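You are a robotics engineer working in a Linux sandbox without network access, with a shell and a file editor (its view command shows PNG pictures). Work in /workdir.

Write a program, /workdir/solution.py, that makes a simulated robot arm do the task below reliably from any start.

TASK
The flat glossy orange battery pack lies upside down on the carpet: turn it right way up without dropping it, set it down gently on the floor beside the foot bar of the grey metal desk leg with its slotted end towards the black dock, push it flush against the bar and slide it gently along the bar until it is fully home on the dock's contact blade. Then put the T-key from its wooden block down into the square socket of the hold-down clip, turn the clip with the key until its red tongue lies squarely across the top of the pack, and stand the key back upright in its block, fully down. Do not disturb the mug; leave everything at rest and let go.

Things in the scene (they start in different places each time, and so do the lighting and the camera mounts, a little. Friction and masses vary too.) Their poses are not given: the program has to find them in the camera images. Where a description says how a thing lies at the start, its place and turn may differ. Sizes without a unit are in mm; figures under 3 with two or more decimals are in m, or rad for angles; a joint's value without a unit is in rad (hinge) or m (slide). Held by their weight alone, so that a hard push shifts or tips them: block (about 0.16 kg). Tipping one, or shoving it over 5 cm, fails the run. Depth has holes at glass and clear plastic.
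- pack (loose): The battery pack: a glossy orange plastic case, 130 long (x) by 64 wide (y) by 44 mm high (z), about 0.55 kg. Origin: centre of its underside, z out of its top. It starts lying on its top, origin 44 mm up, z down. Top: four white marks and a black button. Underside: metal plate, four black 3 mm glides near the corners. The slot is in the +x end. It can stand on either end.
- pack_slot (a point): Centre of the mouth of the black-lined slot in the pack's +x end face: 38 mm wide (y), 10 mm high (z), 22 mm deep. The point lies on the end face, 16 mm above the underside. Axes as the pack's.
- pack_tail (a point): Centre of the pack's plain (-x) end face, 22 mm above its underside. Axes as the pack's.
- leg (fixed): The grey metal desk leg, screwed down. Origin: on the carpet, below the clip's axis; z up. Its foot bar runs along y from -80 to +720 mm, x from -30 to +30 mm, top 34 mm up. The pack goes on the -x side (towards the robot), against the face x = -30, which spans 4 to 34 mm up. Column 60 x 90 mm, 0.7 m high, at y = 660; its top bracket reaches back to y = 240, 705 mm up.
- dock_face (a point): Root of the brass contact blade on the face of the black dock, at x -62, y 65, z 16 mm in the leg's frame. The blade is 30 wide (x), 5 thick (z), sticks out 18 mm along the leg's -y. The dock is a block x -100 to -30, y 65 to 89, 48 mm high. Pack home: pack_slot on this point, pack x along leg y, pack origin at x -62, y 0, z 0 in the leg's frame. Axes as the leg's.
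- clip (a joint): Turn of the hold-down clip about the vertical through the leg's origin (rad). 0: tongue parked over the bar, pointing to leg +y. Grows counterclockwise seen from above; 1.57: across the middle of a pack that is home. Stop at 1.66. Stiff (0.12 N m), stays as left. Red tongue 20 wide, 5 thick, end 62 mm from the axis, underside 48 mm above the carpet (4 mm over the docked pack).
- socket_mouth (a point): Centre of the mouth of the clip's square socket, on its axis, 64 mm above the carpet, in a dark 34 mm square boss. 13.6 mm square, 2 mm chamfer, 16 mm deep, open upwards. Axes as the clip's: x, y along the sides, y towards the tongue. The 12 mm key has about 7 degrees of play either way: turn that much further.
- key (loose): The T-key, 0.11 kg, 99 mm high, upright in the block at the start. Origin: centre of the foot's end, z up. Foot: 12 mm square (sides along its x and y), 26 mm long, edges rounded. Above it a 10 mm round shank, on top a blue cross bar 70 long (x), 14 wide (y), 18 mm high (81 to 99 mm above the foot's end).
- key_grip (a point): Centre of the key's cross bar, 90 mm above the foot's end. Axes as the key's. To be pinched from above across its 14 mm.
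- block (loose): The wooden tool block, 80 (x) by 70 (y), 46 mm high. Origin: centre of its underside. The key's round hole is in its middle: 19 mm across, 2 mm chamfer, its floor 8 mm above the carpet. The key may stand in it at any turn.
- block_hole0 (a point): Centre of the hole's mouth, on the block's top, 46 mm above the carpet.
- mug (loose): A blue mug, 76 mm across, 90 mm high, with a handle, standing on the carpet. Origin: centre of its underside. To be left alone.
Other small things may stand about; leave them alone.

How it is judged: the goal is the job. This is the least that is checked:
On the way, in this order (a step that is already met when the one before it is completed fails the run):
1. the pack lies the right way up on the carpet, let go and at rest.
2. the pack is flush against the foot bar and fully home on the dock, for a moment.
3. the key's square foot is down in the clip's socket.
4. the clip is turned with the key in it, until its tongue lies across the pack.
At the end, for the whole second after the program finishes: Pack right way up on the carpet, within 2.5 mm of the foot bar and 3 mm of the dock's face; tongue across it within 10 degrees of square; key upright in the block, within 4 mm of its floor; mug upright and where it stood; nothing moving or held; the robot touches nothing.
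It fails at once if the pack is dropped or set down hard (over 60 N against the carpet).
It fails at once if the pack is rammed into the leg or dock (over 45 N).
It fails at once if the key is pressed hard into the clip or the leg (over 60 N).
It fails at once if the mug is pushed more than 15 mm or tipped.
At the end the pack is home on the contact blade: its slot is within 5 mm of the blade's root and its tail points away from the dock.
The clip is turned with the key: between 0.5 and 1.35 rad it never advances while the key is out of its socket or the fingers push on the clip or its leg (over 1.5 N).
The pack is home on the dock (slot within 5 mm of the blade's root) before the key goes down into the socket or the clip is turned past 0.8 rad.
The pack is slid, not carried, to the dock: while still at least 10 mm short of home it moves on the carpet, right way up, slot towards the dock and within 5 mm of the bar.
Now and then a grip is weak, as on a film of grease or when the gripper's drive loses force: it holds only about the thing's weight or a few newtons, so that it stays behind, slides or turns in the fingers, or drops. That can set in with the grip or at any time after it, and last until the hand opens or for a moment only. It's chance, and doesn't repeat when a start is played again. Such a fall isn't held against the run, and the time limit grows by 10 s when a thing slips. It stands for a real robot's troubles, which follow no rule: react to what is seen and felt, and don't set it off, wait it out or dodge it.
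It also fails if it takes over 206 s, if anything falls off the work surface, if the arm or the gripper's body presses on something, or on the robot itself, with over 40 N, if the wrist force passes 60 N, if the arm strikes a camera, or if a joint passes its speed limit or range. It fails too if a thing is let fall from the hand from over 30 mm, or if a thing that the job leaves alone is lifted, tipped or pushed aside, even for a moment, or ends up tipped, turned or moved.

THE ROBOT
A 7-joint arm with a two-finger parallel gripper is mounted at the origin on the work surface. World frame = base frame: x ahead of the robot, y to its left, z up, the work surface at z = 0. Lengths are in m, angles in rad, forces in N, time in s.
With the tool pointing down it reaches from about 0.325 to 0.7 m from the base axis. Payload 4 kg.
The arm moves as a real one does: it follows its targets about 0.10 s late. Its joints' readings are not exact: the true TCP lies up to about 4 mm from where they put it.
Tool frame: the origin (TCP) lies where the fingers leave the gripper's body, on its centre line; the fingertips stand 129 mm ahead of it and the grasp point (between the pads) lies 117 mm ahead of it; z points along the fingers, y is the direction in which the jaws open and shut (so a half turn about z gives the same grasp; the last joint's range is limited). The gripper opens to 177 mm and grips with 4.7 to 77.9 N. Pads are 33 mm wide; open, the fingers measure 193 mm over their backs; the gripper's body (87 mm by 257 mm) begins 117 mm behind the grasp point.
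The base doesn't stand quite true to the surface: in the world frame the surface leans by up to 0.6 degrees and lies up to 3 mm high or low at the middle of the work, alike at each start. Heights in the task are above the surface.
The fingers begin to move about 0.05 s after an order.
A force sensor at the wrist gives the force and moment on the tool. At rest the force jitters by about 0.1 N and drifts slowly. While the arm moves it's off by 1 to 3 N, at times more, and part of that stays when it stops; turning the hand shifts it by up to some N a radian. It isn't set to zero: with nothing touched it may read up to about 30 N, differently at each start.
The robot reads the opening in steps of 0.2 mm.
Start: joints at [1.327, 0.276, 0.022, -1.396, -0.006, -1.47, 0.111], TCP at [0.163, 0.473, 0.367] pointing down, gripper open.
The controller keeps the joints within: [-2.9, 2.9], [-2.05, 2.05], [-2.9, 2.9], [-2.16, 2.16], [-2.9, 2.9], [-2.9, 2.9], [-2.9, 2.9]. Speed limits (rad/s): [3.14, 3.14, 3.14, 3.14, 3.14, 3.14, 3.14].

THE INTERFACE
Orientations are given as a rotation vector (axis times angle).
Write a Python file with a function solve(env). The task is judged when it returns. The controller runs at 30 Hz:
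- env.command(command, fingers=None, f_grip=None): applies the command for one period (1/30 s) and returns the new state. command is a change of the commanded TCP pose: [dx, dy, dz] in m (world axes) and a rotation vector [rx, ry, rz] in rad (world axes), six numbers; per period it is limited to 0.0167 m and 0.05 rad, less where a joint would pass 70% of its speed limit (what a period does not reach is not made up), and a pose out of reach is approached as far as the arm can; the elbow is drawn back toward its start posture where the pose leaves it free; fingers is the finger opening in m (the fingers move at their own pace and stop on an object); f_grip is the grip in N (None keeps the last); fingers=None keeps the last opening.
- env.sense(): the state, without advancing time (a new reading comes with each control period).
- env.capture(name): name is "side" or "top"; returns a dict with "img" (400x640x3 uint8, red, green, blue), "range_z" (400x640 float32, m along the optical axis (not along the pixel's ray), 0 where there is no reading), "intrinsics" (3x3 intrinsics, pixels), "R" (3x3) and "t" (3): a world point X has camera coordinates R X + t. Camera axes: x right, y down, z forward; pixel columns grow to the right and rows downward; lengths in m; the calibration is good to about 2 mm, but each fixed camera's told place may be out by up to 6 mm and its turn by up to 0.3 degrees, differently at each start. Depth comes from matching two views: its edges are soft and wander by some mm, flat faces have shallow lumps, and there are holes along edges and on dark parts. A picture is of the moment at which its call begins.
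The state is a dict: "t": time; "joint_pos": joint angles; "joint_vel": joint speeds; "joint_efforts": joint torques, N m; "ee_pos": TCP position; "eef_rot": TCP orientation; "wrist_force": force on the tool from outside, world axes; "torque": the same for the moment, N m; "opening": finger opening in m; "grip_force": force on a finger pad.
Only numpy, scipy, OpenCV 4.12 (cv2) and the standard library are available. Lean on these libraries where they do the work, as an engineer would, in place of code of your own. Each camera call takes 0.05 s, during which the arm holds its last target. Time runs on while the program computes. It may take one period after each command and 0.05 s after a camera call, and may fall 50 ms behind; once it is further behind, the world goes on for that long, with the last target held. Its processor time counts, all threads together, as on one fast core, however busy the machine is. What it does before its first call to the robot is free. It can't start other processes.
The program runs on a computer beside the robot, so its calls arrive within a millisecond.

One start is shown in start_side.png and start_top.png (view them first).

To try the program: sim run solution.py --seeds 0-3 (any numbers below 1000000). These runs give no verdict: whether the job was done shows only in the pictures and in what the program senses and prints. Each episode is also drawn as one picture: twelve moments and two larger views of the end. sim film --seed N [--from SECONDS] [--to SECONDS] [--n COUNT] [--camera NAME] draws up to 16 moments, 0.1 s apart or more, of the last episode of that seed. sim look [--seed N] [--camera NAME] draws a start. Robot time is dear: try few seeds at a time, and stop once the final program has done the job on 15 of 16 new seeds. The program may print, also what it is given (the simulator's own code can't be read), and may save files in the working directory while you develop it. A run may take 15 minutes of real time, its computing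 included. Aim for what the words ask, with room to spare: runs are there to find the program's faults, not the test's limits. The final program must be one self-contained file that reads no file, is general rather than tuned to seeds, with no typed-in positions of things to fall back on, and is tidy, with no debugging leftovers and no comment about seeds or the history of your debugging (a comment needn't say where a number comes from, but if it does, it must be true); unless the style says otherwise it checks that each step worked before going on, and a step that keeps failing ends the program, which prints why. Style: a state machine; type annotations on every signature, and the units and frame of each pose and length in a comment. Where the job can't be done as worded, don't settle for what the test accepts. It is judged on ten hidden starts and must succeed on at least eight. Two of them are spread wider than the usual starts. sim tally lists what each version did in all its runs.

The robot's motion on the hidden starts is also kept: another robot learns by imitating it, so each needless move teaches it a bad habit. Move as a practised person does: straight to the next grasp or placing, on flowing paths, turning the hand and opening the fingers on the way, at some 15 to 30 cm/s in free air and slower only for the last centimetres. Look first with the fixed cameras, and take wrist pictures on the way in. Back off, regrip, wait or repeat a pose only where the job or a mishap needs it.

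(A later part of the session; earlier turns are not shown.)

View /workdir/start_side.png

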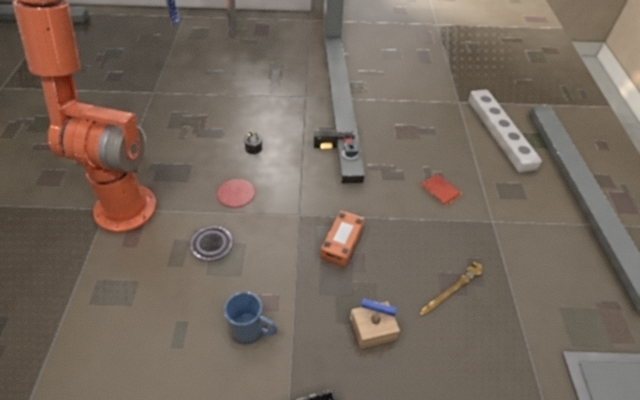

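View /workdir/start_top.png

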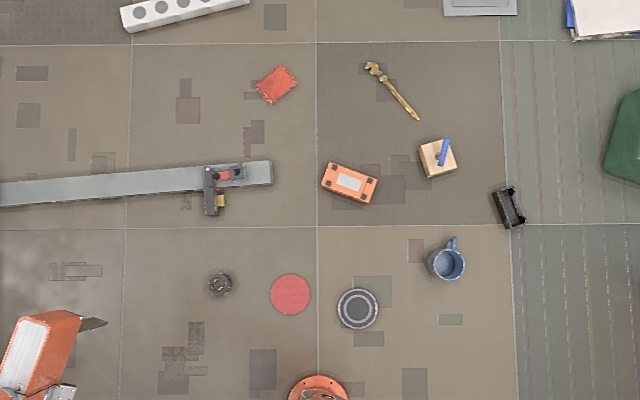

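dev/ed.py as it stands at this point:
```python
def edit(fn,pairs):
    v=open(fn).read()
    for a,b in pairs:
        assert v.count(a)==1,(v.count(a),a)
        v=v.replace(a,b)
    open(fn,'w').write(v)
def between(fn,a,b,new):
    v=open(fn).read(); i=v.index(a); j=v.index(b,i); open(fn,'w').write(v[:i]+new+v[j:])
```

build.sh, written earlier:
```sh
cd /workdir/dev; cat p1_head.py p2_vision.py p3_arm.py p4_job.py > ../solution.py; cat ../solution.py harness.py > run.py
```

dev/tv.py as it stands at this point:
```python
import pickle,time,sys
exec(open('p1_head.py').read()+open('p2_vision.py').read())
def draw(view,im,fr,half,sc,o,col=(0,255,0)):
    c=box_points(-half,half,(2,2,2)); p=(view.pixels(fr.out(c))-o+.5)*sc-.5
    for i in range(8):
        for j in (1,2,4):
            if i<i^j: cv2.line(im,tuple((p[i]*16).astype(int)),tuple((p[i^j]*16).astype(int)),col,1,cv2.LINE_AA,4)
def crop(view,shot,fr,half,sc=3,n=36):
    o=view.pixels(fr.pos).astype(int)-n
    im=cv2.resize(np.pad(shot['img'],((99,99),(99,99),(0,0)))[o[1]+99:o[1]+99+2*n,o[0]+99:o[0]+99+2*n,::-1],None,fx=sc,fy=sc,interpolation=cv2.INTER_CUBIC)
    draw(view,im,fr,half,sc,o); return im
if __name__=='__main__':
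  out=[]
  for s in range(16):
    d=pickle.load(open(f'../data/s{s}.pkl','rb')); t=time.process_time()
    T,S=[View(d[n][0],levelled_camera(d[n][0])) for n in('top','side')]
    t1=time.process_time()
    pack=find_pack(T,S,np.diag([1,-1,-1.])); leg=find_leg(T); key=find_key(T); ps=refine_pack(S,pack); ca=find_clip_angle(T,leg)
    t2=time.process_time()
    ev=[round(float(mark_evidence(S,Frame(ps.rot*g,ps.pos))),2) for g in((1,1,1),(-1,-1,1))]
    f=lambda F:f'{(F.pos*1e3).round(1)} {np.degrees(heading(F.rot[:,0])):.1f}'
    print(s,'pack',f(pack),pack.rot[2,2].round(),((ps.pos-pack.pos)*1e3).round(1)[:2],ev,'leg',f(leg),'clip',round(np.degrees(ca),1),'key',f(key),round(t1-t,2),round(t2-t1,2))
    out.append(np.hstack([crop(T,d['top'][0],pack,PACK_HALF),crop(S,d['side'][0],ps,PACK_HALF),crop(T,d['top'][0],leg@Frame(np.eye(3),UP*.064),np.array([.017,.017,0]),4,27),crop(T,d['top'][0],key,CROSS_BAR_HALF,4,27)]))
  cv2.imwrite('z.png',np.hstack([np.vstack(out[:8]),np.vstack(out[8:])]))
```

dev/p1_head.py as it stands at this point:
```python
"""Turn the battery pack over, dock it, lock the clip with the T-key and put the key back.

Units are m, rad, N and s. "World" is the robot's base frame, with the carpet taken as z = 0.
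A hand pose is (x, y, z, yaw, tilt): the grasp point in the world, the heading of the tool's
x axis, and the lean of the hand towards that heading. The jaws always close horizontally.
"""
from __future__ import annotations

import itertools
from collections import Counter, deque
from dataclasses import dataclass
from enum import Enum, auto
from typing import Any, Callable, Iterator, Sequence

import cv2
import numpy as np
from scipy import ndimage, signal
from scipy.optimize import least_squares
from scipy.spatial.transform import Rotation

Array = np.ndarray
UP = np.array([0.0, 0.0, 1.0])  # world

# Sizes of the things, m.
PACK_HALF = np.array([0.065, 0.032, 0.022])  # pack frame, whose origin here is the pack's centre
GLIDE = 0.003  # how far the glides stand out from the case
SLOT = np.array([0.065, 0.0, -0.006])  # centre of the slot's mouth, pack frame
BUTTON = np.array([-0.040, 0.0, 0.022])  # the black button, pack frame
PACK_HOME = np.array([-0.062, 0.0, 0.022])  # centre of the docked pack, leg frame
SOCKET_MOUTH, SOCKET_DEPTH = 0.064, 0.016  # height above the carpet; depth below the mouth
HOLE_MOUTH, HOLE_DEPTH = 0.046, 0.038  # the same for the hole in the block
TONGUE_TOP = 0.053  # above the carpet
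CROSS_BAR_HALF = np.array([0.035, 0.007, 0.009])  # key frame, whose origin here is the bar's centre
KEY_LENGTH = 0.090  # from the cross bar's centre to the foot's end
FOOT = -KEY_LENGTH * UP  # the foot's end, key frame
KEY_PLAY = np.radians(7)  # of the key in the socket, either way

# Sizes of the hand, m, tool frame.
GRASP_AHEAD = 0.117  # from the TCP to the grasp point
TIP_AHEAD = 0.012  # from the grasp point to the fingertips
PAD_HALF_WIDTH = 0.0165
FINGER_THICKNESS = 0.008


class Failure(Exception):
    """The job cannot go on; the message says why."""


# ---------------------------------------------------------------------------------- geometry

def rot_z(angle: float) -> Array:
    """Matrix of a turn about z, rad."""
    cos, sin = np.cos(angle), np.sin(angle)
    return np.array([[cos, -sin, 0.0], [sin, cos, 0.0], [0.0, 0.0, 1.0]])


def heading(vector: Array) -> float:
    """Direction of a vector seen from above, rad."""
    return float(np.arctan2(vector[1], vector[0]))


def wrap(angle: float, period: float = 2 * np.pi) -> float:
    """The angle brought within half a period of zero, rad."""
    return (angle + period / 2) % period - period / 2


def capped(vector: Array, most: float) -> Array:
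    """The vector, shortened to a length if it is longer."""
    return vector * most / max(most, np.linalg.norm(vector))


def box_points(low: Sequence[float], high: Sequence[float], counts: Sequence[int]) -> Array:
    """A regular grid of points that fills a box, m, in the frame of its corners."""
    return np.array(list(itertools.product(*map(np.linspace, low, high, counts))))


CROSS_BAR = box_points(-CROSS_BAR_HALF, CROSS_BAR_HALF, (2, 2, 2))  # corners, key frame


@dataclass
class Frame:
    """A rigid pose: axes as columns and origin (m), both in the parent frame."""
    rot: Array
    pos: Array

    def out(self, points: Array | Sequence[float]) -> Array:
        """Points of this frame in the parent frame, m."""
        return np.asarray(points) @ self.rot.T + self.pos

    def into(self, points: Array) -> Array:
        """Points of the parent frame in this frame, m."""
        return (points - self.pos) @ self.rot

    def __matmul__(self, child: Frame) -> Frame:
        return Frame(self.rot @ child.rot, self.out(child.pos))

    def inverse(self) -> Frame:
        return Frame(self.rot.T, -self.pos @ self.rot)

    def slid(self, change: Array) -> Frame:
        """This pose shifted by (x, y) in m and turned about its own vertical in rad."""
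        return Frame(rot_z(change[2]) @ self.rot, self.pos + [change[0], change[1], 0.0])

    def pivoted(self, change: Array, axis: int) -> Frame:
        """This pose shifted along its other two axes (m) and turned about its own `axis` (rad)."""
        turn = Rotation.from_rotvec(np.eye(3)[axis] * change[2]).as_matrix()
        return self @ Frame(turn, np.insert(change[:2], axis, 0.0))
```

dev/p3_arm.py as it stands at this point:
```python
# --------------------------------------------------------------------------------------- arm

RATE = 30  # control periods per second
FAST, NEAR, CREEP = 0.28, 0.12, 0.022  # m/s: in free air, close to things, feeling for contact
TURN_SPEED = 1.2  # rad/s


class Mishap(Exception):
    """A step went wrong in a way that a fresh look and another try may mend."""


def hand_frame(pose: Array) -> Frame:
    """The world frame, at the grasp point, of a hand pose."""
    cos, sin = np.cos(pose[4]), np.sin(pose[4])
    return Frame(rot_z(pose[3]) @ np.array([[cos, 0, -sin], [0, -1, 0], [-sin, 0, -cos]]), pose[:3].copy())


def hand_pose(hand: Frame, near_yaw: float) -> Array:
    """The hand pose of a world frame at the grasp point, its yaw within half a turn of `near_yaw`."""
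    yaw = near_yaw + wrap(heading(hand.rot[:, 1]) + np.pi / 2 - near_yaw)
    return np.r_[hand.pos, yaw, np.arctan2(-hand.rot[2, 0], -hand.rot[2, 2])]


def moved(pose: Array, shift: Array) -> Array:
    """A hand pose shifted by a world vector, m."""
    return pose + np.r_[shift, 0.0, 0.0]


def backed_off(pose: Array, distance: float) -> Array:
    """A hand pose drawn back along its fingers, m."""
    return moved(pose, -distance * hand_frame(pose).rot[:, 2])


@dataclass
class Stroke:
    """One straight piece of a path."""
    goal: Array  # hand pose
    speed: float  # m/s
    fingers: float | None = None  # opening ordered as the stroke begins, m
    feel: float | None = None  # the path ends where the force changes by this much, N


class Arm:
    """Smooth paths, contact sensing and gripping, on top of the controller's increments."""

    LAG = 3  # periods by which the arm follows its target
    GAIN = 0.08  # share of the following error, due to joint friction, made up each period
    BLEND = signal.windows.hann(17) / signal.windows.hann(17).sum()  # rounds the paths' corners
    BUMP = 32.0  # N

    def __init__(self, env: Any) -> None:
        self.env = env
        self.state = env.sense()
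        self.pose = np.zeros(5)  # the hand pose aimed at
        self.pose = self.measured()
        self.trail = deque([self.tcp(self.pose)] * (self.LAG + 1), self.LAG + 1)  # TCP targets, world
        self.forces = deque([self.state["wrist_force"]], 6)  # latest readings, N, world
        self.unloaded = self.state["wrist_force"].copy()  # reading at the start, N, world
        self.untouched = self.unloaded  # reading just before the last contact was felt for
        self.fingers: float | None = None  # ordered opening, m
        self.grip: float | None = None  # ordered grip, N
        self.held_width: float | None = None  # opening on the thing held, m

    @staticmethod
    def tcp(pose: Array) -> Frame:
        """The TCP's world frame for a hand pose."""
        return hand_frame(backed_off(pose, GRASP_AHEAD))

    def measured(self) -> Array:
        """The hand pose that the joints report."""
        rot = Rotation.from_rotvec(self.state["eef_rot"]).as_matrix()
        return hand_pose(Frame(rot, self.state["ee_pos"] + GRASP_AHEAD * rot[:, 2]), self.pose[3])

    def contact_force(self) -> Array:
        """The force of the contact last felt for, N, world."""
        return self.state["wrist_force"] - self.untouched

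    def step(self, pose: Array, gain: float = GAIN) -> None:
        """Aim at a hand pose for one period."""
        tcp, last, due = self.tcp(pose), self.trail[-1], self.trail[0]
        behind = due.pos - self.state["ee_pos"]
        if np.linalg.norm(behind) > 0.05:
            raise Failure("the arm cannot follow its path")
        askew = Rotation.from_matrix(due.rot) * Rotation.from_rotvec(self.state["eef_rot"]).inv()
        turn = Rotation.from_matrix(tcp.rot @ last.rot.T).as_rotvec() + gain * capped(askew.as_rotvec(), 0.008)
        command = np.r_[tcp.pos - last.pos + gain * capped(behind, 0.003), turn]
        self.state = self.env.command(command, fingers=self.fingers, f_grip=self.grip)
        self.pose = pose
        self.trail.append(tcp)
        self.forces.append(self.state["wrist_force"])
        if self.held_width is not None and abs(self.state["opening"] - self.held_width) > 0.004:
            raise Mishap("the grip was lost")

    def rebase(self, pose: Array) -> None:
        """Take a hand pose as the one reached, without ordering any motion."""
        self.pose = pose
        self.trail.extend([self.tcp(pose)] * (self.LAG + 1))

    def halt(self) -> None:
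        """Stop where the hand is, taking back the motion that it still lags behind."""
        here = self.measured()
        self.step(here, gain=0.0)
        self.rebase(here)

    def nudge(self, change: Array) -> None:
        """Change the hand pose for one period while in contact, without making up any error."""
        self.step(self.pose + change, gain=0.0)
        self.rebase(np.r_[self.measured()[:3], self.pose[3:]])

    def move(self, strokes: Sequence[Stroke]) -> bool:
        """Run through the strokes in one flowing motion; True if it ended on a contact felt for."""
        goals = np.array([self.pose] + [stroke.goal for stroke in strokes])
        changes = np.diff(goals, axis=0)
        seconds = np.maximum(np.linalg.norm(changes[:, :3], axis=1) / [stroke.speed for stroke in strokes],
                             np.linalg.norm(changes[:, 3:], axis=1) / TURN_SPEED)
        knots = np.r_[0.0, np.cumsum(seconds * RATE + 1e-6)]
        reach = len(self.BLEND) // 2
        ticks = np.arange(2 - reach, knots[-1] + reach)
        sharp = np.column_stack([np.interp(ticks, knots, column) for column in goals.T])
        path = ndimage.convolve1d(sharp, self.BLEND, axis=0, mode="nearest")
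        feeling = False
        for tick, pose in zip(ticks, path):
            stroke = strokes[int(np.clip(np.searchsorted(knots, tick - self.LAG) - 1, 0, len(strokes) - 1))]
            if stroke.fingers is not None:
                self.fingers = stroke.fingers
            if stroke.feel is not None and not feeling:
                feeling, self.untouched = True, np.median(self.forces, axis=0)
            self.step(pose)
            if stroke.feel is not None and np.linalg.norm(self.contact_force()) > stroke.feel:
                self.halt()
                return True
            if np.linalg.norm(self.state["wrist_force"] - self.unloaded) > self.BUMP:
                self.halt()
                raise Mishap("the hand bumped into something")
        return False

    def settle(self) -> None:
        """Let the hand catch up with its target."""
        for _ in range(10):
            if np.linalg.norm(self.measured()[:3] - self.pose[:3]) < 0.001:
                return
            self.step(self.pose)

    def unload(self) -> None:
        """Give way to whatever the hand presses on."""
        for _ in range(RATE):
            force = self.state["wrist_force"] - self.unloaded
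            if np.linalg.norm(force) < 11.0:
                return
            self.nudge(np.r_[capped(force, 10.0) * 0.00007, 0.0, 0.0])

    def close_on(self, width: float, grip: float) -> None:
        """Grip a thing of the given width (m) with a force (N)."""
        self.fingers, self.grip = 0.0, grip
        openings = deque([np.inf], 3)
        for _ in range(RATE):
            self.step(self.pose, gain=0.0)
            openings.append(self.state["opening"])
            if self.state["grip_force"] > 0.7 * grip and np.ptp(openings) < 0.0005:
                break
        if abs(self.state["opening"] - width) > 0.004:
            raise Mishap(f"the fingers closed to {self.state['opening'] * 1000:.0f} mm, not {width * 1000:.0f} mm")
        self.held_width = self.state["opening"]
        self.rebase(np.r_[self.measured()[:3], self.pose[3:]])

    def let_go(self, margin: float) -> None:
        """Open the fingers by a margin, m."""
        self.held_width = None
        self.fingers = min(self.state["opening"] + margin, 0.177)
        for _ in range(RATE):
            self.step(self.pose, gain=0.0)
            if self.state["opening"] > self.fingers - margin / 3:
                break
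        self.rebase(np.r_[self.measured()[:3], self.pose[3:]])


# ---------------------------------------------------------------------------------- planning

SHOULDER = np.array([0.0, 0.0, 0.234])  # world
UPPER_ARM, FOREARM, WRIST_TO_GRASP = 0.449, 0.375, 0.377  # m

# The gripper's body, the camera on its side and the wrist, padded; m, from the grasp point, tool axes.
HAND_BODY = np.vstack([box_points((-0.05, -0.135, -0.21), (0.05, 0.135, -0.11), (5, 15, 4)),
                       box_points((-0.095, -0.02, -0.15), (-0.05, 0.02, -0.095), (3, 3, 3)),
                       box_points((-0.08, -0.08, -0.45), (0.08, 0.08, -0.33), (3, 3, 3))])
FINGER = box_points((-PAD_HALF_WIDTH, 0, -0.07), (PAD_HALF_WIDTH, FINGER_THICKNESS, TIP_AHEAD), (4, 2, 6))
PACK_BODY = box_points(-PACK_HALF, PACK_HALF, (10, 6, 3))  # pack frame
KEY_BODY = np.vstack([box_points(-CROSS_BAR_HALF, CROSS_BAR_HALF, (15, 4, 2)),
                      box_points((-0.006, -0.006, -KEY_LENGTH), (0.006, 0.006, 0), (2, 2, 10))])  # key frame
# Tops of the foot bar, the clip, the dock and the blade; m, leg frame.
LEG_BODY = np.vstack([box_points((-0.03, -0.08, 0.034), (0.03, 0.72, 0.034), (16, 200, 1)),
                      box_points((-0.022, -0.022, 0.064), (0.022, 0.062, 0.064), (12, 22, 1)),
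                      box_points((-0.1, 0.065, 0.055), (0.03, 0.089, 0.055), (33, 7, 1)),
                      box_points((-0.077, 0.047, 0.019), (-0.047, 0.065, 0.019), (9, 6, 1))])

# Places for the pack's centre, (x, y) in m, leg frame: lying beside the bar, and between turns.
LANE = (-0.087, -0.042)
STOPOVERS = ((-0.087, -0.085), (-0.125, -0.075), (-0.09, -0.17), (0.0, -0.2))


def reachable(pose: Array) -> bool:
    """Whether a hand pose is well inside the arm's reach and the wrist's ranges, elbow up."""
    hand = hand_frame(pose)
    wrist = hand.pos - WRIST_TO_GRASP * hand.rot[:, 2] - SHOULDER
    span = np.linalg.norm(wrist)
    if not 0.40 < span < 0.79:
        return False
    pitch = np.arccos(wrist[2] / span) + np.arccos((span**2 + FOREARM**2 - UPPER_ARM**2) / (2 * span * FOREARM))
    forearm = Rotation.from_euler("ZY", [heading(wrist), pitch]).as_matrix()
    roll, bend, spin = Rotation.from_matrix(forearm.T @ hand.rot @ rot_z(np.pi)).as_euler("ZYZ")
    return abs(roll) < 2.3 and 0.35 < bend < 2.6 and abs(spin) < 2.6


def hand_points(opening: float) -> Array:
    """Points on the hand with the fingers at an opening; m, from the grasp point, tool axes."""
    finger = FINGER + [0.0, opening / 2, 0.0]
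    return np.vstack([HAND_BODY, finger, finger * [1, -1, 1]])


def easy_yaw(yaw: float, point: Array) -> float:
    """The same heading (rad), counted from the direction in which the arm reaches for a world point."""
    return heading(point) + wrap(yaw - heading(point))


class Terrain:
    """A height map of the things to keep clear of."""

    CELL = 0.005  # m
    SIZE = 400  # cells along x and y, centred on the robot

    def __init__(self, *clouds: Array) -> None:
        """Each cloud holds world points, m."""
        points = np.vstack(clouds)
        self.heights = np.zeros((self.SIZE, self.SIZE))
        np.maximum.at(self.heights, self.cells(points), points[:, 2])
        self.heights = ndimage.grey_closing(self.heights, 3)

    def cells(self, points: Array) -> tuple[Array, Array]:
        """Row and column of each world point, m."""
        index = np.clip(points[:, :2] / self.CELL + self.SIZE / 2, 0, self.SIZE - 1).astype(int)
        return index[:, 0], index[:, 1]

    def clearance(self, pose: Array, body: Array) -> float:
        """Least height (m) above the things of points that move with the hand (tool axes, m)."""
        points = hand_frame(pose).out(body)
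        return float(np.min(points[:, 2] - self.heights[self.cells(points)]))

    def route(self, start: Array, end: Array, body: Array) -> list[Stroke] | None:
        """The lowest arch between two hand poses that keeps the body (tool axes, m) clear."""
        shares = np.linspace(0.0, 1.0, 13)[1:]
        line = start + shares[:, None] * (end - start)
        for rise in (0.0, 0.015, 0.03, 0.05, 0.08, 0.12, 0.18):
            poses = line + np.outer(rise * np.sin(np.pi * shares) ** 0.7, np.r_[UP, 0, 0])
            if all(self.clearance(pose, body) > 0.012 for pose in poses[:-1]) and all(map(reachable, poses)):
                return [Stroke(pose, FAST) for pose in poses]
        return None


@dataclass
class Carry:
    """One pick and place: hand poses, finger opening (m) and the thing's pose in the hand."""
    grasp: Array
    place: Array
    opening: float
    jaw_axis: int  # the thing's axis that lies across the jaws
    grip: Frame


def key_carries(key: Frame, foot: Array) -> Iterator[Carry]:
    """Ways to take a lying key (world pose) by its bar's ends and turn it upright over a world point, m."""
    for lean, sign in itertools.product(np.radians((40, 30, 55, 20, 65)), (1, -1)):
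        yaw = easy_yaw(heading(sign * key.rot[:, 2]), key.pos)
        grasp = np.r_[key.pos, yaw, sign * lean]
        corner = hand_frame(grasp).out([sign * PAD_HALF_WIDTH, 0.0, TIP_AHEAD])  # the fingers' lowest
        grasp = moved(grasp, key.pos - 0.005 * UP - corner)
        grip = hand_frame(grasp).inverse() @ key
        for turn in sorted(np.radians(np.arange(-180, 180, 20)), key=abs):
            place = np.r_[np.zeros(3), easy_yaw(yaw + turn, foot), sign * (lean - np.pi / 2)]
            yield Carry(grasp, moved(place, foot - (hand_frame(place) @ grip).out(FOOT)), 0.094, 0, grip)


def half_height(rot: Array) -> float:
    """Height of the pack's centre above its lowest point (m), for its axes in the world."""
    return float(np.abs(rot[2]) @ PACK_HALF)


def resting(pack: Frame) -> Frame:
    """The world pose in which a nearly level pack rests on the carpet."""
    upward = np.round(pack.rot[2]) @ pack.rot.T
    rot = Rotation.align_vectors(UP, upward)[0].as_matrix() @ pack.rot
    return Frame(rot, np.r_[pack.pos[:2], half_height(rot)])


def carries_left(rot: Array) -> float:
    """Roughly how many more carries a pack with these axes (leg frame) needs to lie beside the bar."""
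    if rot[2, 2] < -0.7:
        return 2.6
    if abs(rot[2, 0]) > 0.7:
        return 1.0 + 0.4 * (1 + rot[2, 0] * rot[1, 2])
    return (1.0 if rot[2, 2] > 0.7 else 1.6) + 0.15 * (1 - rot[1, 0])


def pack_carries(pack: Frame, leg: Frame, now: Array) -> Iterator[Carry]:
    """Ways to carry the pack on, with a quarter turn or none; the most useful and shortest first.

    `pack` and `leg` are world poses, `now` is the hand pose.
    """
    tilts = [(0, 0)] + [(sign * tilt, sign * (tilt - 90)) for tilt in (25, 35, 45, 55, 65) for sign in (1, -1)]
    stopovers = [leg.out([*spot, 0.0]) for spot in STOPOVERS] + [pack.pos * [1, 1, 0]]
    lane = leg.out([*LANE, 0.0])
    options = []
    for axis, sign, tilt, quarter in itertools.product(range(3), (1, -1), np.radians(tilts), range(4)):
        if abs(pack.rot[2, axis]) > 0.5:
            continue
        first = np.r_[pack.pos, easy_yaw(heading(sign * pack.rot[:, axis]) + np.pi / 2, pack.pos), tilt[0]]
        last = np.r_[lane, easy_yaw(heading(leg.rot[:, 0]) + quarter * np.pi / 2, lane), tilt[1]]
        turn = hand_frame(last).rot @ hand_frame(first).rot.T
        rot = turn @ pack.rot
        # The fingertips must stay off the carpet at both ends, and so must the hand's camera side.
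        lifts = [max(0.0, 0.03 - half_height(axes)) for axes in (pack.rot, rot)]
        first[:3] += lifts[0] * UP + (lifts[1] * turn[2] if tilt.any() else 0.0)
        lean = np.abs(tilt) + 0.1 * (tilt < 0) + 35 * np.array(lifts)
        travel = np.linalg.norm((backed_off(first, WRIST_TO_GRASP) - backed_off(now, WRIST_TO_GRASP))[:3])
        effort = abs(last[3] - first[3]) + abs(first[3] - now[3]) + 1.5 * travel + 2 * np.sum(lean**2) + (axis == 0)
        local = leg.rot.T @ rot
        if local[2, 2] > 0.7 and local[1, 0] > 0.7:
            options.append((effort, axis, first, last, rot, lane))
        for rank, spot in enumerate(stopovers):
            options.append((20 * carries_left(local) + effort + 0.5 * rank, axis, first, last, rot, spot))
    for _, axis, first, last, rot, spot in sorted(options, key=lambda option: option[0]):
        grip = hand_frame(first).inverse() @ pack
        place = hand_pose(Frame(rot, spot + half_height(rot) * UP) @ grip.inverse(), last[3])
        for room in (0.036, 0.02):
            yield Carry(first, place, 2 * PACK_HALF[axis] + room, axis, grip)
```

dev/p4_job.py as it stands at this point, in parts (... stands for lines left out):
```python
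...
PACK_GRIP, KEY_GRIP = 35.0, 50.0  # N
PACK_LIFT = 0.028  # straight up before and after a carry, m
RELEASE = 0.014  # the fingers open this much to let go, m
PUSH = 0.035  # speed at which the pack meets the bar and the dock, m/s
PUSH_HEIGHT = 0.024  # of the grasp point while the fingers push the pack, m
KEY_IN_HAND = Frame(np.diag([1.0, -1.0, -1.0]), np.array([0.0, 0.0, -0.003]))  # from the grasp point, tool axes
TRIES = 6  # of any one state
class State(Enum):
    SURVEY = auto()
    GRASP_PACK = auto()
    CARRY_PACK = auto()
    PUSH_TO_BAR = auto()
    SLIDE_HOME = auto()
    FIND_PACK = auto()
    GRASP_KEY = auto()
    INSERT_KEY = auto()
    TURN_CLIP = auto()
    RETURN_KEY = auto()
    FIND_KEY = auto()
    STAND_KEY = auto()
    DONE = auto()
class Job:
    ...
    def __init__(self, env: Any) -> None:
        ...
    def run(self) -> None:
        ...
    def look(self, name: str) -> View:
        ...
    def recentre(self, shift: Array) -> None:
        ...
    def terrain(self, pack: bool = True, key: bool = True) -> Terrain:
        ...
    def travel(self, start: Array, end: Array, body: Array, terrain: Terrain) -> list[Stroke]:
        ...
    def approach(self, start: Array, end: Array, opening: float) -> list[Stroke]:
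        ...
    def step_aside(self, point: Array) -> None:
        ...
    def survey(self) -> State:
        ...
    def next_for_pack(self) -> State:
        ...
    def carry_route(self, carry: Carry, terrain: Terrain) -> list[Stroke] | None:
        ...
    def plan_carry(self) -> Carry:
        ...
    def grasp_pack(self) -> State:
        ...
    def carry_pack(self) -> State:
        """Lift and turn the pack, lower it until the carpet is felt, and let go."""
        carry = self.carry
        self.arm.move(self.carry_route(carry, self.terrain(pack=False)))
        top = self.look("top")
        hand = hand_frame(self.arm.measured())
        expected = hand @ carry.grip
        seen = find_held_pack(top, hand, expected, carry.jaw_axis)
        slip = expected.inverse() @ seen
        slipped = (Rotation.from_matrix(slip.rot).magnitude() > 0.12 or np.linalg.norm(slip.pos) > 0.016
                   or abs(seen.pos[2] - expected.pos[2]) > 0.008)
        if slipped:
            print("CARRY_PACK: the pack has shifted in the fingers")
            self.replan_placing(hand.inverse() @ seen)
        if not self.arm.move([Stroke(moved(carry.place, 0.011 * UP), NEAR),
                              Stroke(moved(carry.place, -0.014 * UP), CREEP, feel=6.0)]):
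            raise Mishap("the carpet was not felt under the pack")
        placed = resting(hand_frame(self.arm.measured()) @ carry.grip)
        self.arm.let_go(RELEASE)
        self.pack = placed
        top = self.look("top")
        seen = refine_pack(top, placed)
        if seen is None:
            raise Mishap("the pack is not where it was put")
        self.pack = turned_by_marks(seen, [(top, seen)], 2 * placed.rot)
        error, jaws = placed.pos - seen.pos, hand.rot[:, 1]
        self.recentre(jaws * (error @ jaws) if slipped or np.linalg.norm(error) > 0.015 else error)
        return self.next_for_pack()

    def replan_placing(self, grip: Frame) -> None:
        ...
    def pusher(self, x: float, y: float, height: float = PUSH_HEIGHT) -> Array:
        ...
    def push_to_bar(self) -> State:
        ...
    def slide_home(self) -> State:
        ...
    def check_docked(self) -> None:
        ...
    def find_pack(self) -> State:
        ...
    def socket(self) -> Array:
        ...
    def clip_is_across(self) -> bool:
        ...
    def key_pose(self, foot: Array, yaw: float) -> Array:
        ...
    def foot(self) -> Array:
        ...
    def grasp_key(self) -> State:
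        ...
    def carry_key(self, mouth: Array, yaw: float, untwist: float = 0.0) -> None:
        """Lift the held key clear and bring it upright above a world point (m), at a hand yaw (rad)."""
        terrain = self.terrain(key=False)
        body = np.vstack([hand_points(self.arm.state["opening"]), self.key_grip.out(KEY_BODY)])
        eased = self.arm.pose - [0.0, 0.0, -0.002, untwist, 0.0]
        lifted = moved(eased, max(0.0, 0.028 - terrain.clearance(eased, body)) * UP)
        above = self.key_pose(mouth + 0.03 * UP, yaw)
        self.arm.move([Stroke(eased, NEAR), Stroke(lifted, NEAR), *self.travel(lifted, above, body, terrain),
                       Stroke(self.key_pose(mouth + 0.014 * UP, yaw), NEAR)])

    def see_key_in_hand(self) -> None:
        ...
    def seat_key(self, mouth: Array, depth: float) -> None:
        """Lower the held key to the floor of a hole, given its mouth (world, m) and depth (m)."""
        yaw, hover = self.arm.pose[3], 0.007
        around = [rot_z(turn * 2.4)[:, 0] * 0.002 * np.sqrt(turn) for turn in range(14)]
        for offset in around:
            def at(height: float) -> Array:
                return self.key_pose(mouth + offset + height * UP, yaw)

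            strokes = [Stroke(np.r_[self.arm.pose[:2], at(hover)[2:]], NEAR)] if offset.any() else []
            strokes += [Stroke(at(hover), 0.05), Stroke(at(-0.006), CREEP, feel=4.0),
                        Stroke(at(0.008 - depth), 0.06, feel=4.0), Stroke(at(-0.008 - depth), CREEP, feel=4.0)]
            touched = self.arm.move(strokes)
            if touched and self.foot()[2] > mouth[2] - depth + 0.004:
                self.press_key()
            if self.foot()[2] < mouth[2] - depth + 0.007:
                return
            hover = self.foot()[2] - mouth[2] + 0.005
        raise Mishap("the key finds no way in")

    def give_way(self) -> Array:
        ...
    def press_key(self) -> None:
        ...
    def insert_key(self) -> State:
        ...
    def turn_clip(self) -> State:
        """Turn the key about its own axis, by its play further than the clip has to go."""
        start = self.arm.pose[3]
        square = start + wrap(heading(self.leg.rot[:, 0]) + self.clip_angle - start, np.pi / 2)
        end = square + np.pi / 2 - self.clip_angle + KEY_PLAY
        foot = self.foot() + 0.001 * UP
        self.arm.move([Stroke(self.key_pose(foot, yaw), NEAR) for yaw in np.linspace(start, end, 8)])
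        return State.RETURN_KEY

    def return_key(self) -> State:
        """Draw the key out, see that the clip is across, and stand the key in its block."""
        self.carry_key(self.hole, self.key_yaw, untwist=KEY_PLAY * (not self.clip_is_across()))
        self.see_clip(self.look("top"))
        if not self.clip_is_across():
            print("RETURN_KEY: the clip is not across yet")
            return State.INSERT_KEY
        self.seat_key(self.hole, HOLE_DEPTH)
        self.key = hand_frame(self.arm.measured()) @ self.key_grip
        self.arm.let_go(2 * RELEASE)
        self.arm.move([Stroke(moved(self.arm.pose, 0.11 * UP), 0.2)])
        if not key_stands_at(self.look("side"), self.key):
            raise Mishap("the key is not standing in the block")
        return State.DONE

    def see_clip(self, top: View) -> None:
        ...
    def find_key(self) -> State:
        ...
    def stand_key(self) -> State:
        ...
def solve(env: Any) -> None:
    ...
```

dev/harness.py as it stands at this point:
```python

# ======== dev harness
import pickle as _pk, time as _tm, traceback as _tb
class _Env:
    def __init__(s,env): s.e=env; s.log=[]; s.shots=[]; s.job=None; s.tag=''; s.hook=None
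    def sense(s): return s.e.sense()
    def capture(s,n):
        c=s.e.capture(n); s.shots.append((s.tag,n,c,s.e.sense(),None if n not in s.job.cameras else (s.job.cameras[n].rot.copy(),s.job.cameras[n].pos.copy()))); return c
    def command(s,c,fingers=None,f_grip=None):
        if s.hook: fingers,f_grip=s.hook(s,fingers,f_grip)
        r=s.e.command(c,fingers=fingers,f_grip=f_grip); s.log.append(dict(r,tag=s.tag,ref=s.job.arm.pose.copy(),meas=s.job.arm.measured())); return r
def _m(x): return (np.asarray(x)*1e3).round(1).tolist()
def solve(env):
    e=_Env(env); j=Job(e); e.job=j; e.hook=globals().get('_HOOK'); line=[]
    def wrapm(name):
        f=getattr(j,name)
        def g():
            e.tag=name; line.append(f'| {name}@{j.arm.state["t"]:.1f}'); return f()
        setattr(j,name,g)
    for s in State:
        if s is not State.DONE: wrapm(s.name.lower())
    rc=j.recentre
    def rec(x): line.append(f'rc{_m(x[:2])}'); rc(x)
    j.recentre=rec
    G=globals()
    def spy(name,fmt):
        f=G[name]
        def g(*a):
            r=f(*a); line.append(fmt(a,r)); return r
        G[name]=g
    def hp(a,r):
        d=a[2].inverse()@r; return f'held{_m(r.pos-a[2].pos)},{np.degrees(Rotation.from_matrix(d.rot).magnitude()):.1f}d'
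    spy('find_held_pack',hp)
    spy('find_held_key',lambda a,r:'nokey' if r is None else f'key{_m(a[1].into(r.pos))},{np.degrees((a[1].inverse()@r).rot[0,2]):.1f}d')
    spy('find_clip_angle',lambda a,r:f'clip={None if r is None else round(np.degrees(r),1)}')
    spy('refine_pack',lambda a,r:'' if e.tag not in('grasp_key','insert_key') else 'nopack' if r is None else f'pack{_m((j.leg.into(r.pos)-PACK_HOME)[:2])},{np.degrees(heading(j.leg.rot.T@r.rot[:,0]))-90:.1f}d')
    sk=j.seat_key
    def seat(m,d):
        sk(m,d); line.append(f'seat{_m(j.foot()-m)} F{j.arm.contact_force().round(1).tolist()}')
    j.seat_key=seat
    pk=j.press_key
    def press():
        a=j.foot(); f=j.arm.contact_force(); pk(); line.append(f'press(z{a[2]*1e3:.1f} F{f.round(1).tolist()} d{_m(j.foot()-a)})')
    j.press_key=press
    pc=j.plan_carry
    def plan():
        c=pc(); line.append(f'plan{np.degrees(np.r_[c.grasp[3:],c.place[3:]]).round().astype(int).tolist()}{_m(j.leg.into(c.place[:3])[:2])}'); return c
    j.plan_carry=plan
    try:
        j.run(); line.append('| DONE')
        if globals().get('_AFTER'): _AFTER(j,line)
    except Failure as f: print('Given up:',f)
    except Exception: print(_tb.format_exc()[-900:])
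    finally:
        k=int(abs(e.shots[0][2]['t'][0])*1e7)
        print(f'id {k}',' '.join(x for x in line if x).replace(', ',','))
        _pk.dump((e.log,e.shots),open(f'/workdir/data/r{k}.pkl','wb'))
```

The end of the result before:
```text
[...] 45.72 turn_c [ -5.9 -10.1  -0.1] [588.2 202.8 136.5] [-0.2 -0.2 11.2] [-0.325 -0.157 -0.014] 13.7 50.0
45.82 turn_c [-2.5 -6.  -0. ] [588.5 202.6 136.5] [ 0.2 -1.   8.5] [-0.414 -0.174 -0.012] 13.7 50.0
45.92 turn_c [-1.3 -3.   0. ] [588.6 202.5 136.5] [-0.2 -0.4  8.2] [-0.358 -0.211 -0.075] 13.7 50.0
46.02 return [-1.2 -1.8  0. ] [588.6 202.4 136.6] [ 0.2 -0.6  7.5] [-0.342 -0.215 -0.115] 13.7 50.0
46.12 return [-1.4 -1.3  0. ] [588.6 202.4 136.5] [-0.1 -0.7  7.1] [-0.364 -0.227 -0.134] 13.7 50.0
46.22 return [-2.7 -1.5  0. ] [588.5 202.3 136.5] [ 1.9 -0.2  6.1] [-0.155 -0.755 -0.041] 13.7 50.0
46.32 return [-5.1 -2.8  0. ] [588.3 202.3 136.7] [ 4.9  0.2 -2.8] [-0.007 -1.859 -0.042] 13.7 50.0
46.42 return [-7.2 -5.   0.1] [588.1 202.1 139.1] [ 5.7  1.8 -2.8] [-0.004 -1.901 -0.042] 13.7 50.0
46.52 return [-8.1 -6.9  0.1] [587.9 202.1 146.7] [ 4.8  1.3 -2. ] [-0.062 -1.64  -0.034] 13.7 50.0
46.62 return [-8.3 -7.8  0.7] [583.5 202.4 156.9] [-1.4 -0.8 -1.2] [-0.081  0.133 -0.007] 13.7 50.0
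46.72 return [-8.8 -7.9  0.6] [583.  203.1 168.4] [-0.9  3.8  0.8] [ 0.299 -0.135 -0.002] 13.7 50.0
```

```bash
cd /workdir/dev; python3 - <<'E'
import pickle,numpy as np
log,shots=pickle.load(open('../data/r437603.pkl','rb'))
for l in log:
    if 21.9<l['t']<23.3: print(round(l['t'],2),(l['ref'][:3]*1e3).round(1),(l['meas'][:3]*1e3).round(1),l['joint_vel'].round(2))
E
```

```text
21.92 [ 611.1 -247.4  131.2] [ 605.1 -223.8  125.5] [-0.41  0.3  -0.    0.71  0.03 -0.38  0.85]
21.95 [ 612.9 -254.3  132.4] [ 607.1 -232.1  127.7] [-0.4   0.3   0.    0.68  0.02 -0.35  0.82]
21.98 [ 614.6 -260.4  133. ] [ 608.9 -240.4  129.6] [-0.4   0.28  0.03  0.63  0.   -0.32  0.77]
22.02 [ 616.  -265.7  133. ] [ 610.5 -248.6  131.3] [-0.39  0.26  0.06  0.55  0.   -0.26  0.71]
22.05 [ 617.2 -269.9  132.2] [ 611.8 -256.4  132.4] [-0.33  0.24  0.03  0.45 -0.02 -0.19  0.62]
22.08 [ 618.1 -273.1  130.6] [ 612.8 -263.8  132.8] [-0.25  0.2   0.08  0.34  0.   -0.13  0.52]
22.12 [ 618.7 -275.4  128.4] [ 613.7 -269.3  132.5] [-0.19  0.17  0.11  0.23 -0.   -0.04  0.43]
22.15 [ 619.1 -276.8  125.5] [ 615.  -272.7  131.5] [-0.15  0.14  0.11  0.12 -0.04  0.    0.34]
22.18 [ 619.3 -277.7  122.1] [ 616.  -275.2  129.8] [-0.11  0.11  0.11  0.01 -0.06  0.02  0.23]
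22.22 [ 619.4 -278.1  118.4] [ 616.1 -276.8  127.5] [-0.08  0.1   0.12  0.   -0.07  0.06  0.16]
22.25 [ 619.4 -278.2  114.6] [ 616.1 -277.7  124.7] [-0.04  0.07  0.13 -0.07 -0.07  0.19  0.11]
22.28 [ 619.4 -278.2  110.9] [ 616.7 -278.2  122. ] [-0.03  0.06  0.13 -0.14 -0.07  0.27  0.08]
22.32 [ 619.4 -278.2  107.5] [ 618.1 -278.3  118.9] [-0.02  0.06  0.13 -0.18 -0.07  0.32  0.06]
22.35 [ 619.4 -278.2  104.4] [ 619.6 -278.3  115.1] [-0.02  0.05  0.12 -0.2  -0.08  0.22  0.05]
22.38 [ 619.4 -278.2  101.7] [ 620.3 -277.9  111.2] [-0.01  0.05  0.12 -0.19 -0.08  0.21  0.04]
22.42 [ 619.4 -278.2   99.5] [ 620.2 -277.3  107.3] [-0.01  0.04  0.11 -0.18 -0.08  0.19  0.04]
22.45 [ 619.4 -278.2   97.8] [ 620.2 -276.6  103.9] [-0.01  0.02  0.11 -0.15 -0.08  0.16  0.04]
22.48 [ 619.4 -278.2   96.6] [ 620.1 -276.1  100.9] [-0.01  0.01  0.11 -0.13 -0.08  0.14  0.04]
22.52 [ 619.4 -278.2   95.8] [ 620.2 -275.5   98.4] [-0.01 -0.    0.11 -0.11 -0.08  0.1   0.04]
22.55 [ 619.4 -278.2   95.3] [ 620.3 -274.9   96.6] [-0.03 -0.    0.12 -0.08 -0.08  0.08  0.04]
22.58 [ 619.4 -278.2   95.1] [ 620.4 -274.4   95.2] [-0.05  0.    0.11 -0.07 -0.08  0.07  0.04]
22.62 [ 619.4 -278.2   95. ] [ 620.5 -274.1   94.1] [-0.06  0.    0.1  -0.06 -0.09  0.04  0.04]
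22.7 [ 619.4 -278.2   95. ] [ 619.5 -275.6   91.7] [-0.05  0.    0.05 -0.02 -0.05  0.01  0.03]
22.73 [ 619.4 -278.2   95. ] [ 619.1 -276.2   91.2] [-0.05 -0.    0.07 -0.02 -0.06  0.01  0.03]
22.77 [ 619.4 -278.2   95. ] [ 618.8 -276.7   90.8] [-0.05 -0.01  0.08 -0.03 -0.06  0.01  0.04]
22.8 [ 619.4 -278.2   95. ] [ 618.6 -277.1   90.5] [-0.05 -0.03  0.09 -0.03 -0.07  0.01  0.04]
22.83 [ 619.4 -278.2   95. ] [ 618.3 -277.3   90.3] [-0.05 -0.04  0.1  -0.03 -0.07  0.02  0.04]
22.87 [ 619.4 -278.2   95. ] [ 618.3 -277.5   90.5] [-0.05 -0.05  0.1  -0.03 -0.07  0.02  0.04]
22.9 [ 619.4 -278.2   95. ] [ 618.4 -277.7   91. ] [-0.05 -0.05  0.1  -0.03 -0.08  0.02  0.04]
22.93 [ 619.4 -278.2   95. ] [ 618.5 -277.9   91.5] [-0.05 -0.05  0.1  -0.03 -0.08  0.02  0.04]
22.97 [ 619.4 -278.2   95. ] [ 618.6 -278.    92.1] [-0.05 -0.05  0.1  -0.03 -0.07  0.01  0.04]
23.0 [ 619.4 -278.2   95. ] [ 618.8 -278.1   92.7] [-0.04 -0.05  0.1  -0.03 -0.07  0.01  0.04]
23.03 [ 619.4 -278.2   95. ] [ 618.9 -278.2   93.3] [-0.04 -0.05  0.1  -0.03 -0.07  0.01  0.04]
23.07 [ 619.4 -278.2   95. ] [ 618.9 -278.3   93.7] [-0.04 -0.04  0.1  -0.02 -0.07  0.01  0.04]
23.1 [ 619.4 -278.2   95. ] [ 619.1 -278.3   94.2] [-0.04 -0.04  0.09 -0.02 -0.07  0.01  0.04]
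23.13 [ 619.4 -278.2   95. ] [ 619.1 -278.3   94.5] [-0.04 -0.03  0.1  -0.02 -0.07  0.01  0.04]
23.17 [ 619.4 -278.2   95. ] [ 619.2 -278.3   94.7] [-0.04 -0.03  0.09 -0.02 -0.07  0.01  0.04]
23.2 [ 619.4 -278.2   95. ] [ 619.2 -278.1   94.9] [-0.04 -0.02  0.09 -0.02 -0.07  0.01  0.04]
23.23 [ 619.4 -278.2   95. ] [ 619.3 -278.1   94.9] [-0.04 -0.02  0.09 -0.03 -0.16 -0.    0.12]
23.27 [ 619.4 -278.2   95. ] [ 619.3 -278.1   95. ] [-0.04 -0.02  0.09 -0.02 -0.07  0.01  0.04]
```

```bash
cd /workdir/dev; python3 - <<'E'
from ed import *
edit('p1_head.py',[("KEY_PLAY = np.radians(7)  # of the key in the socket, either way","KEY_PLAY = np.radians(13)  # the hand's lead over the turning clip: the socket's play and the grip's give")])
edit('p3_arm.py',[("    feel: float | None = None  # the path ends where the force changes by this much, N\n","    feel: float | None = None  # the path ends where the force changes by this much, N\n    guided: bool = False  # something guides the hand, so its following error is not made up\n"),
("            self.step(pose)\n            if stroke.feel","            self.step(pose, 0.0 if stroke.guided else self.GAIN)\n            if stroke.feel")])
edit('p4_job.py',[("Stroke(moved(carry.place, 0.011 * UP), NEAR),","Stroke(moved(carry.place, 0.011 * UP), NEAR, feel=6.0),"),
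("""[Stroke(at(hover), 0.05), Stroke(at(-0.006), CREEP, feel=4.0),
                        Stroke(at(0.008 - depth), 0.06, feel=4.0), Stroke(at(-0.008 - depth), CREEP, feel=4.0)]""",
"""[Stroke(at(hover), 0.05), Stroke(at(-0.004), CREEP, feel=4.0),
                        Stroke(at(0.008 - depth), 0.06, feel=5.0, guided=True),
                        Stroke(at(-0.009 - depth), CREEP, feel=5.0, guided=True)]"""),
("Stroke(self.key_pose(foot, yaw), NEAR) for","Stroke(self.key_pose(foot, yaw), NEAR, guided=True) for"),
("self.arm.move([Stroke(eased, NEAR), Stroke(lifted, NEAR), *self.travel(lifted, above, body, terrain),\n","self.arm.move([Stroke(eased, NEAR, guided=True), Stroke(lifted, NEAR, guided=True),\n                       *self.travel(lifted, above, body, terrain), "),
("                       *self.travel(lifted, above, body, terrain),                        Stroke","                       *self.travel(lifted, above, body, terrain), Stroke"),
("untwist=KEY_PLAY * (not self.clip_is_across()))","untwist=0.6 * KEY_PLAY * (not self.clip_is_across()))"),
])
edit('harness.py',[("    pc=j.plan_carry","""    tc=j.turn_clip
    def turn():
        n=len(e.log); r=tc(); L=e.log[n:]; tz=np.array([l['torque'][2] for l in L]); y=np.degrees([l['meas'][3] for l in L]); i=np.argmax(tz<tz[:4].mean()-.08)
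        line.append(f'free{y[i]-y[0]:.1f} tzmin{tz.min()-tz[0]:.2f} Fmax{max(np.linalg.norm(l["wrist_force"]-j.arm.untouched) for l in L):.0f}'); return r
    j.turn_clip=turn
    pc=j.plan_carry""")])
E
sh build.sh; cd ..; sim run dev/run.py --seeds 1-4
```

```text
seed 1: ran (72.83 s, 0.27 s of it while the program computed)
  peaks (forces smoothed over 0.04 s; joint_speed as a share of its limit): {'wrist_N': 23.72, 'joint_speed': 0.5}
  printed:
    GRASP_KEY: the pack is not fully home
    GRASP_KEY: the pack is not fully home
    id 222525 | survey@0.0 clip=13.8 rc[4.2,-3.3] | grasp_pack@0.2 plan[94,35,97,-55][-87.0,-93.0] | carry_pack@4.3 held[-1.1,8.6,-7.0],2.7d rc[3.3,-11.7] | grasp_pack@7.3 plan[105,55,97,-35][-87.0,-42.0] | carry_pack@10.9 held[-0.4,2.9,2.1],2.3d rc[2.7,0.7] | push_to_bar@14.5 rc[-6.3,-0.8] | slide_home@16.8 rc[-0.5,4.0] | grasp_key@20.3 pack[-4.2,3.1],0.7d | find_pack@23.1 | push_to_bar@27.2 rc[0.4,0.1] | slide_home@29.6 rc[0.0,-0.0] | grasp_key@32.0 pack[-4.1,2.9],0.3d | find_pack@34.8 | push_to_bar@38.9 rc[0.1,0.0] | slide_home@41.3 rc[0.0,-0.1] | grasp_key@43.6 pack[-3.8,3.1],-0.1d | insert_key@47.1 pack[-4.9,1.0],0.6d key[1.7,-0.0,0.7],5.0d press(z60.6 F[-2.9,-1.0,10.6] d[0.5,-0.0,0.1]) press(z59.5 F[-0.4,-0.3,-3.8] d[0.8,0.1,-14.3]) seat[-2.2,-1.1,-18.8] F[-1.7,-1.1,10.1] | turn_clip@53.5 free5.9 tzmin-0.11 Fmax22 | return_key@55.3 clip=88.5 press(z40.7 F[-3.2,1.9,14.7] d[0.6,-0.4,0.1]) press(z40.5 F[-0.4,0.3,8.0] d[0.0,0.1,-0.1]) press(z40.2 F[-3.2,1.9,8.5] d[0.1,-0.0,-0.1]) press(z40.6 F[-2.0,0.2,8.9] d[0.1,0.2,-0.0]) press(z40.3 F[-0.5,0.7,7.2] d[0.0,0.0,-0.1]) press(z41.0 F[-2.0,2.0,10.3] d[0.2,-0.0,0.0]) press(z41.0 F[-2.3,1.2,9.6] d[0.1,0.2,0.0]) press(z40.2 F[-4.4,2.9,13.3] d[0.5,0.4,0.2]) press(z41.2 F[-2.9,1.6,15.2] d[-0.1,0.2,0.1]) seat[-6.3,0.8,-42.7] F[-1.9,0.8,8.6] | DONE
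seed 2: ran (63.32 s, 0.32 s of it while the program computed)
  peaks (forces smoothed over 0.04 s; joint_speed as a share of its limit): {'wrist_N': 22.31, 'joint_speed': 0.66}
  printed:
    GRASP_PACK: the fingers closed to 70 mm, not 64 mm
    INSERT_KEY: the key finds no way in
    STAND_KEY: no clear path
    STAND_KEY: no clear path
    STAND_KEY: no clear path
    STAND_KEY: no clear path
    STAND_KEY: no clear path
    STAND_KEY: no clear path
    Given up: FIND_KEY keeps failing
    id 549008 | survey@0.0 clip=6.3 rc[-1.7,3.0] | grasp_pack@0.2 plan[109,35,83,-55][-87.0,-93.0] | carry_pack@3.9 held[0.7,5.8,-2.6],2.4d rc[-8.4,-11.0] | grasp_pack@7.3 plan[98,55,83,-35][-87.0,-42.0] | find_pack@11.0 | grasp_pack@14.2 plan[88,55,83,-35][-87.0,-42.0] | carry_pack@17.1 held[-0.4,-2.7,2.3],0.6d rc[2.2,0.9] | push_to_bar@20.8 rc[1.3,-0.2] | slide_home@23.4 rc[0.4,3.4] | grasp_key@26.7 pack[-0.2,2.1],-0.0d | insert_key@30.7 pack[0.2,2.7],1.4d key[0.6,0.0,-3.8],-7.6d press(z66.0 F[0.8,-0.8,6.2] d[-0.3,0.8,-0.1]) press(z65.9 F[0.1,0.8,8.0] d[-0.0,0.1,-0.0]) press(z65.8 F[-1.0,1.9,8.7] d[0.0,-0.5,0.0]) press(z65.9 F[0.2,-0.5,8.1] d[-0.0,0.1,-0.0]) press(z66.0 F[-0.0,0.4,7.6] d[0.7,0.4,0.0]) press(z65.9 F[-0.2,0.1,4.6] d[0.0,0.0,-0.1]) press(z66.0 F[0.2,0.3,7.2] d[-0.0,-0.0,-0.1]) press(z66.0 F[-0.1,-1.0,5.4] d[-0.0,-0.3,-0.1]) press(z65.8 F[-0.3,-0.2,7.6] d[-0.0,0.1,0.0]) press(z66.0 F[-0.2,1.1,7.0] d[0.4,-0.1,-0.0]) press(z65.8 F[0.3,-0.2,11.3] d[0.1,-0.0,0.1]) press(z65.9 F[0.7,0.6,12.7] d[0.1,0.1,0.1]) press(z66.0 F[-0.0,-0.4,7.5] d[0.4,0.3,-0.0]) press(z65.3 F[0.1,-0.1,8.0] d[0.1,-0.2,-0.0]) | find_key@51.2 clip=5.8 | stand_key@54.5 | find_key@54.5 clip=5.8 | stand_key@56.0 | find_key@56.0 clip=5.8 | stand_key@57.5 | find_key@57.5 clip=5.8 | stand_key@59.0 | find_key@59.0 clip=5.8 | stand_key@60.4 | find_key@60.4 clip=6.0 | stand_key@61.9
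seed 3: ran (46.51 s, 0.24 s of it while the program computed)
  peaks (forces smoothed over 0.04 s; joint_speed as a share of its limit): {'wrist_N': 27.5, 'joint_speed': 0.59}
  printed:
    id 324444 | survey@0.0 clip=-0.3 rc[1.1,2.3] | grasp_pack@0.2 plan[115,45,91,-45][-87.0,-93.0] | carry_pack@4.1 held[-0.0,2.1,0.8],0.4d rc[-1.7,-1.2] | grasp_pack@7.6 plan[97,55,91,-35][-87.0,-42.0] | carry_pack@11.1 held[0.0,-0.6,2.0],1.7d rc[0.3,3.1] | push_to_bar@14.7 rc[0.2,0.0] | slide_home@17.2 rc[0.1,-4.6] | grasp_key@20.4 pack[0.3,0.3],2.2d | insert_key@23.8 pack[1.0,1.2],-0.6d key[-4.5,0.0,-4.2],-3.9d press(z61.3 F[1.2,-0.5,14.4] d[0.0,0.1,0.2]) press(z61.4 F[-0.3,0.1,8.6] d[0.0,0.0,0.0]) press(z61.1 F[-1.9,1.7,11.0] d[-0.0,0.2,0.1]) press(z61.1 F[-0.8,-1.4,6.2] d[0.0,-0.1,-0.1]) press(z61.1 F[1.6,1.2,6.8] d[0.2,0.2,0.0]) press(z60.6 F[1.5,2.3,3.0] d[1.0,0.5,-15.0]) seat[4.2,-2.2,-18.4] F[-1.1,3.5,10.7] | turn_clip@34.9 free0.2 tzmin-0.27 Fmax24 | return_key@36.9 clip=92.3 press(z40.7 F[1.0,0.2,4.6] d[-0.1,0.3,-36.8]) seat[0.9,-0.1,-42.1] F[0.3,0.9,12.4] | DONE
seed 4: ran (45.29 s, 0.34 s of it while the program computed)
  peaks (forces smoothed over 0.04 s; joint_speed as a share of its limit): {'wrist_N': 23.01, 'joint_speed': 0.6}
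  printed:
    GRASP_PACK: the fingers closed to 71 mm, not 64 mm
    RETURN_KEY: no clear path
    FIND_KEY: the key is not in sight
    FIND_KEY: the key is not in sight
    Given up: the key lies where the hand cannot take hold of it
    id 331985 | survey@0.0 clip=12.5 rc[-0.6,1.1] | grasp_pack@0.2 plan[82,35,83,-55][-87.0,-93.0] | carry_pack@4.1 held[0.4,3.1,-0.2],2.4d rc[1.1,-6.8] | grasp_pack@7.5 plan[100,55,83,-35][-87.0,-42.0] | find_pack@11.2 | grasp_pack@14.4 plan[86,55,83,-35][-87.0,-42.0] | carry_pack@17.4 held[0.0,0.0,2.9],1.7d rc[1.5,0.3] | push_to_bar@21.2 rc[1.3,-0.2] | slide_home@23.8 rc[0.4,2.8] | grasp_key@27.2 pack[-0.3,1.4],0.4d | insert_key@30.6 pack[-3.0,3.1],2.5d key[0.7,-0.0,6.6],-21.4d seat[-0.7,1.3,-18.5] F[0.4,0.8,5.1] | turn_clip@35.5 free38.9 tzmin-0.12 Fmax4 | return_key@37.3 | find_key@37.3 | find_key@40.9 | find_key@42.4 clip=13.5 | stand_key@43.9
seed 1 drawn, picture: /workdir/pics/film_26_1.png
seed 2 drawn, picture: /workdir/pics/film_26_2.png
seed 3 drawn, picture: /workdir/pics/film_26_3.png
seed 4 drawn, picture: /workdir/pics/film_26_4.png
4 run
```

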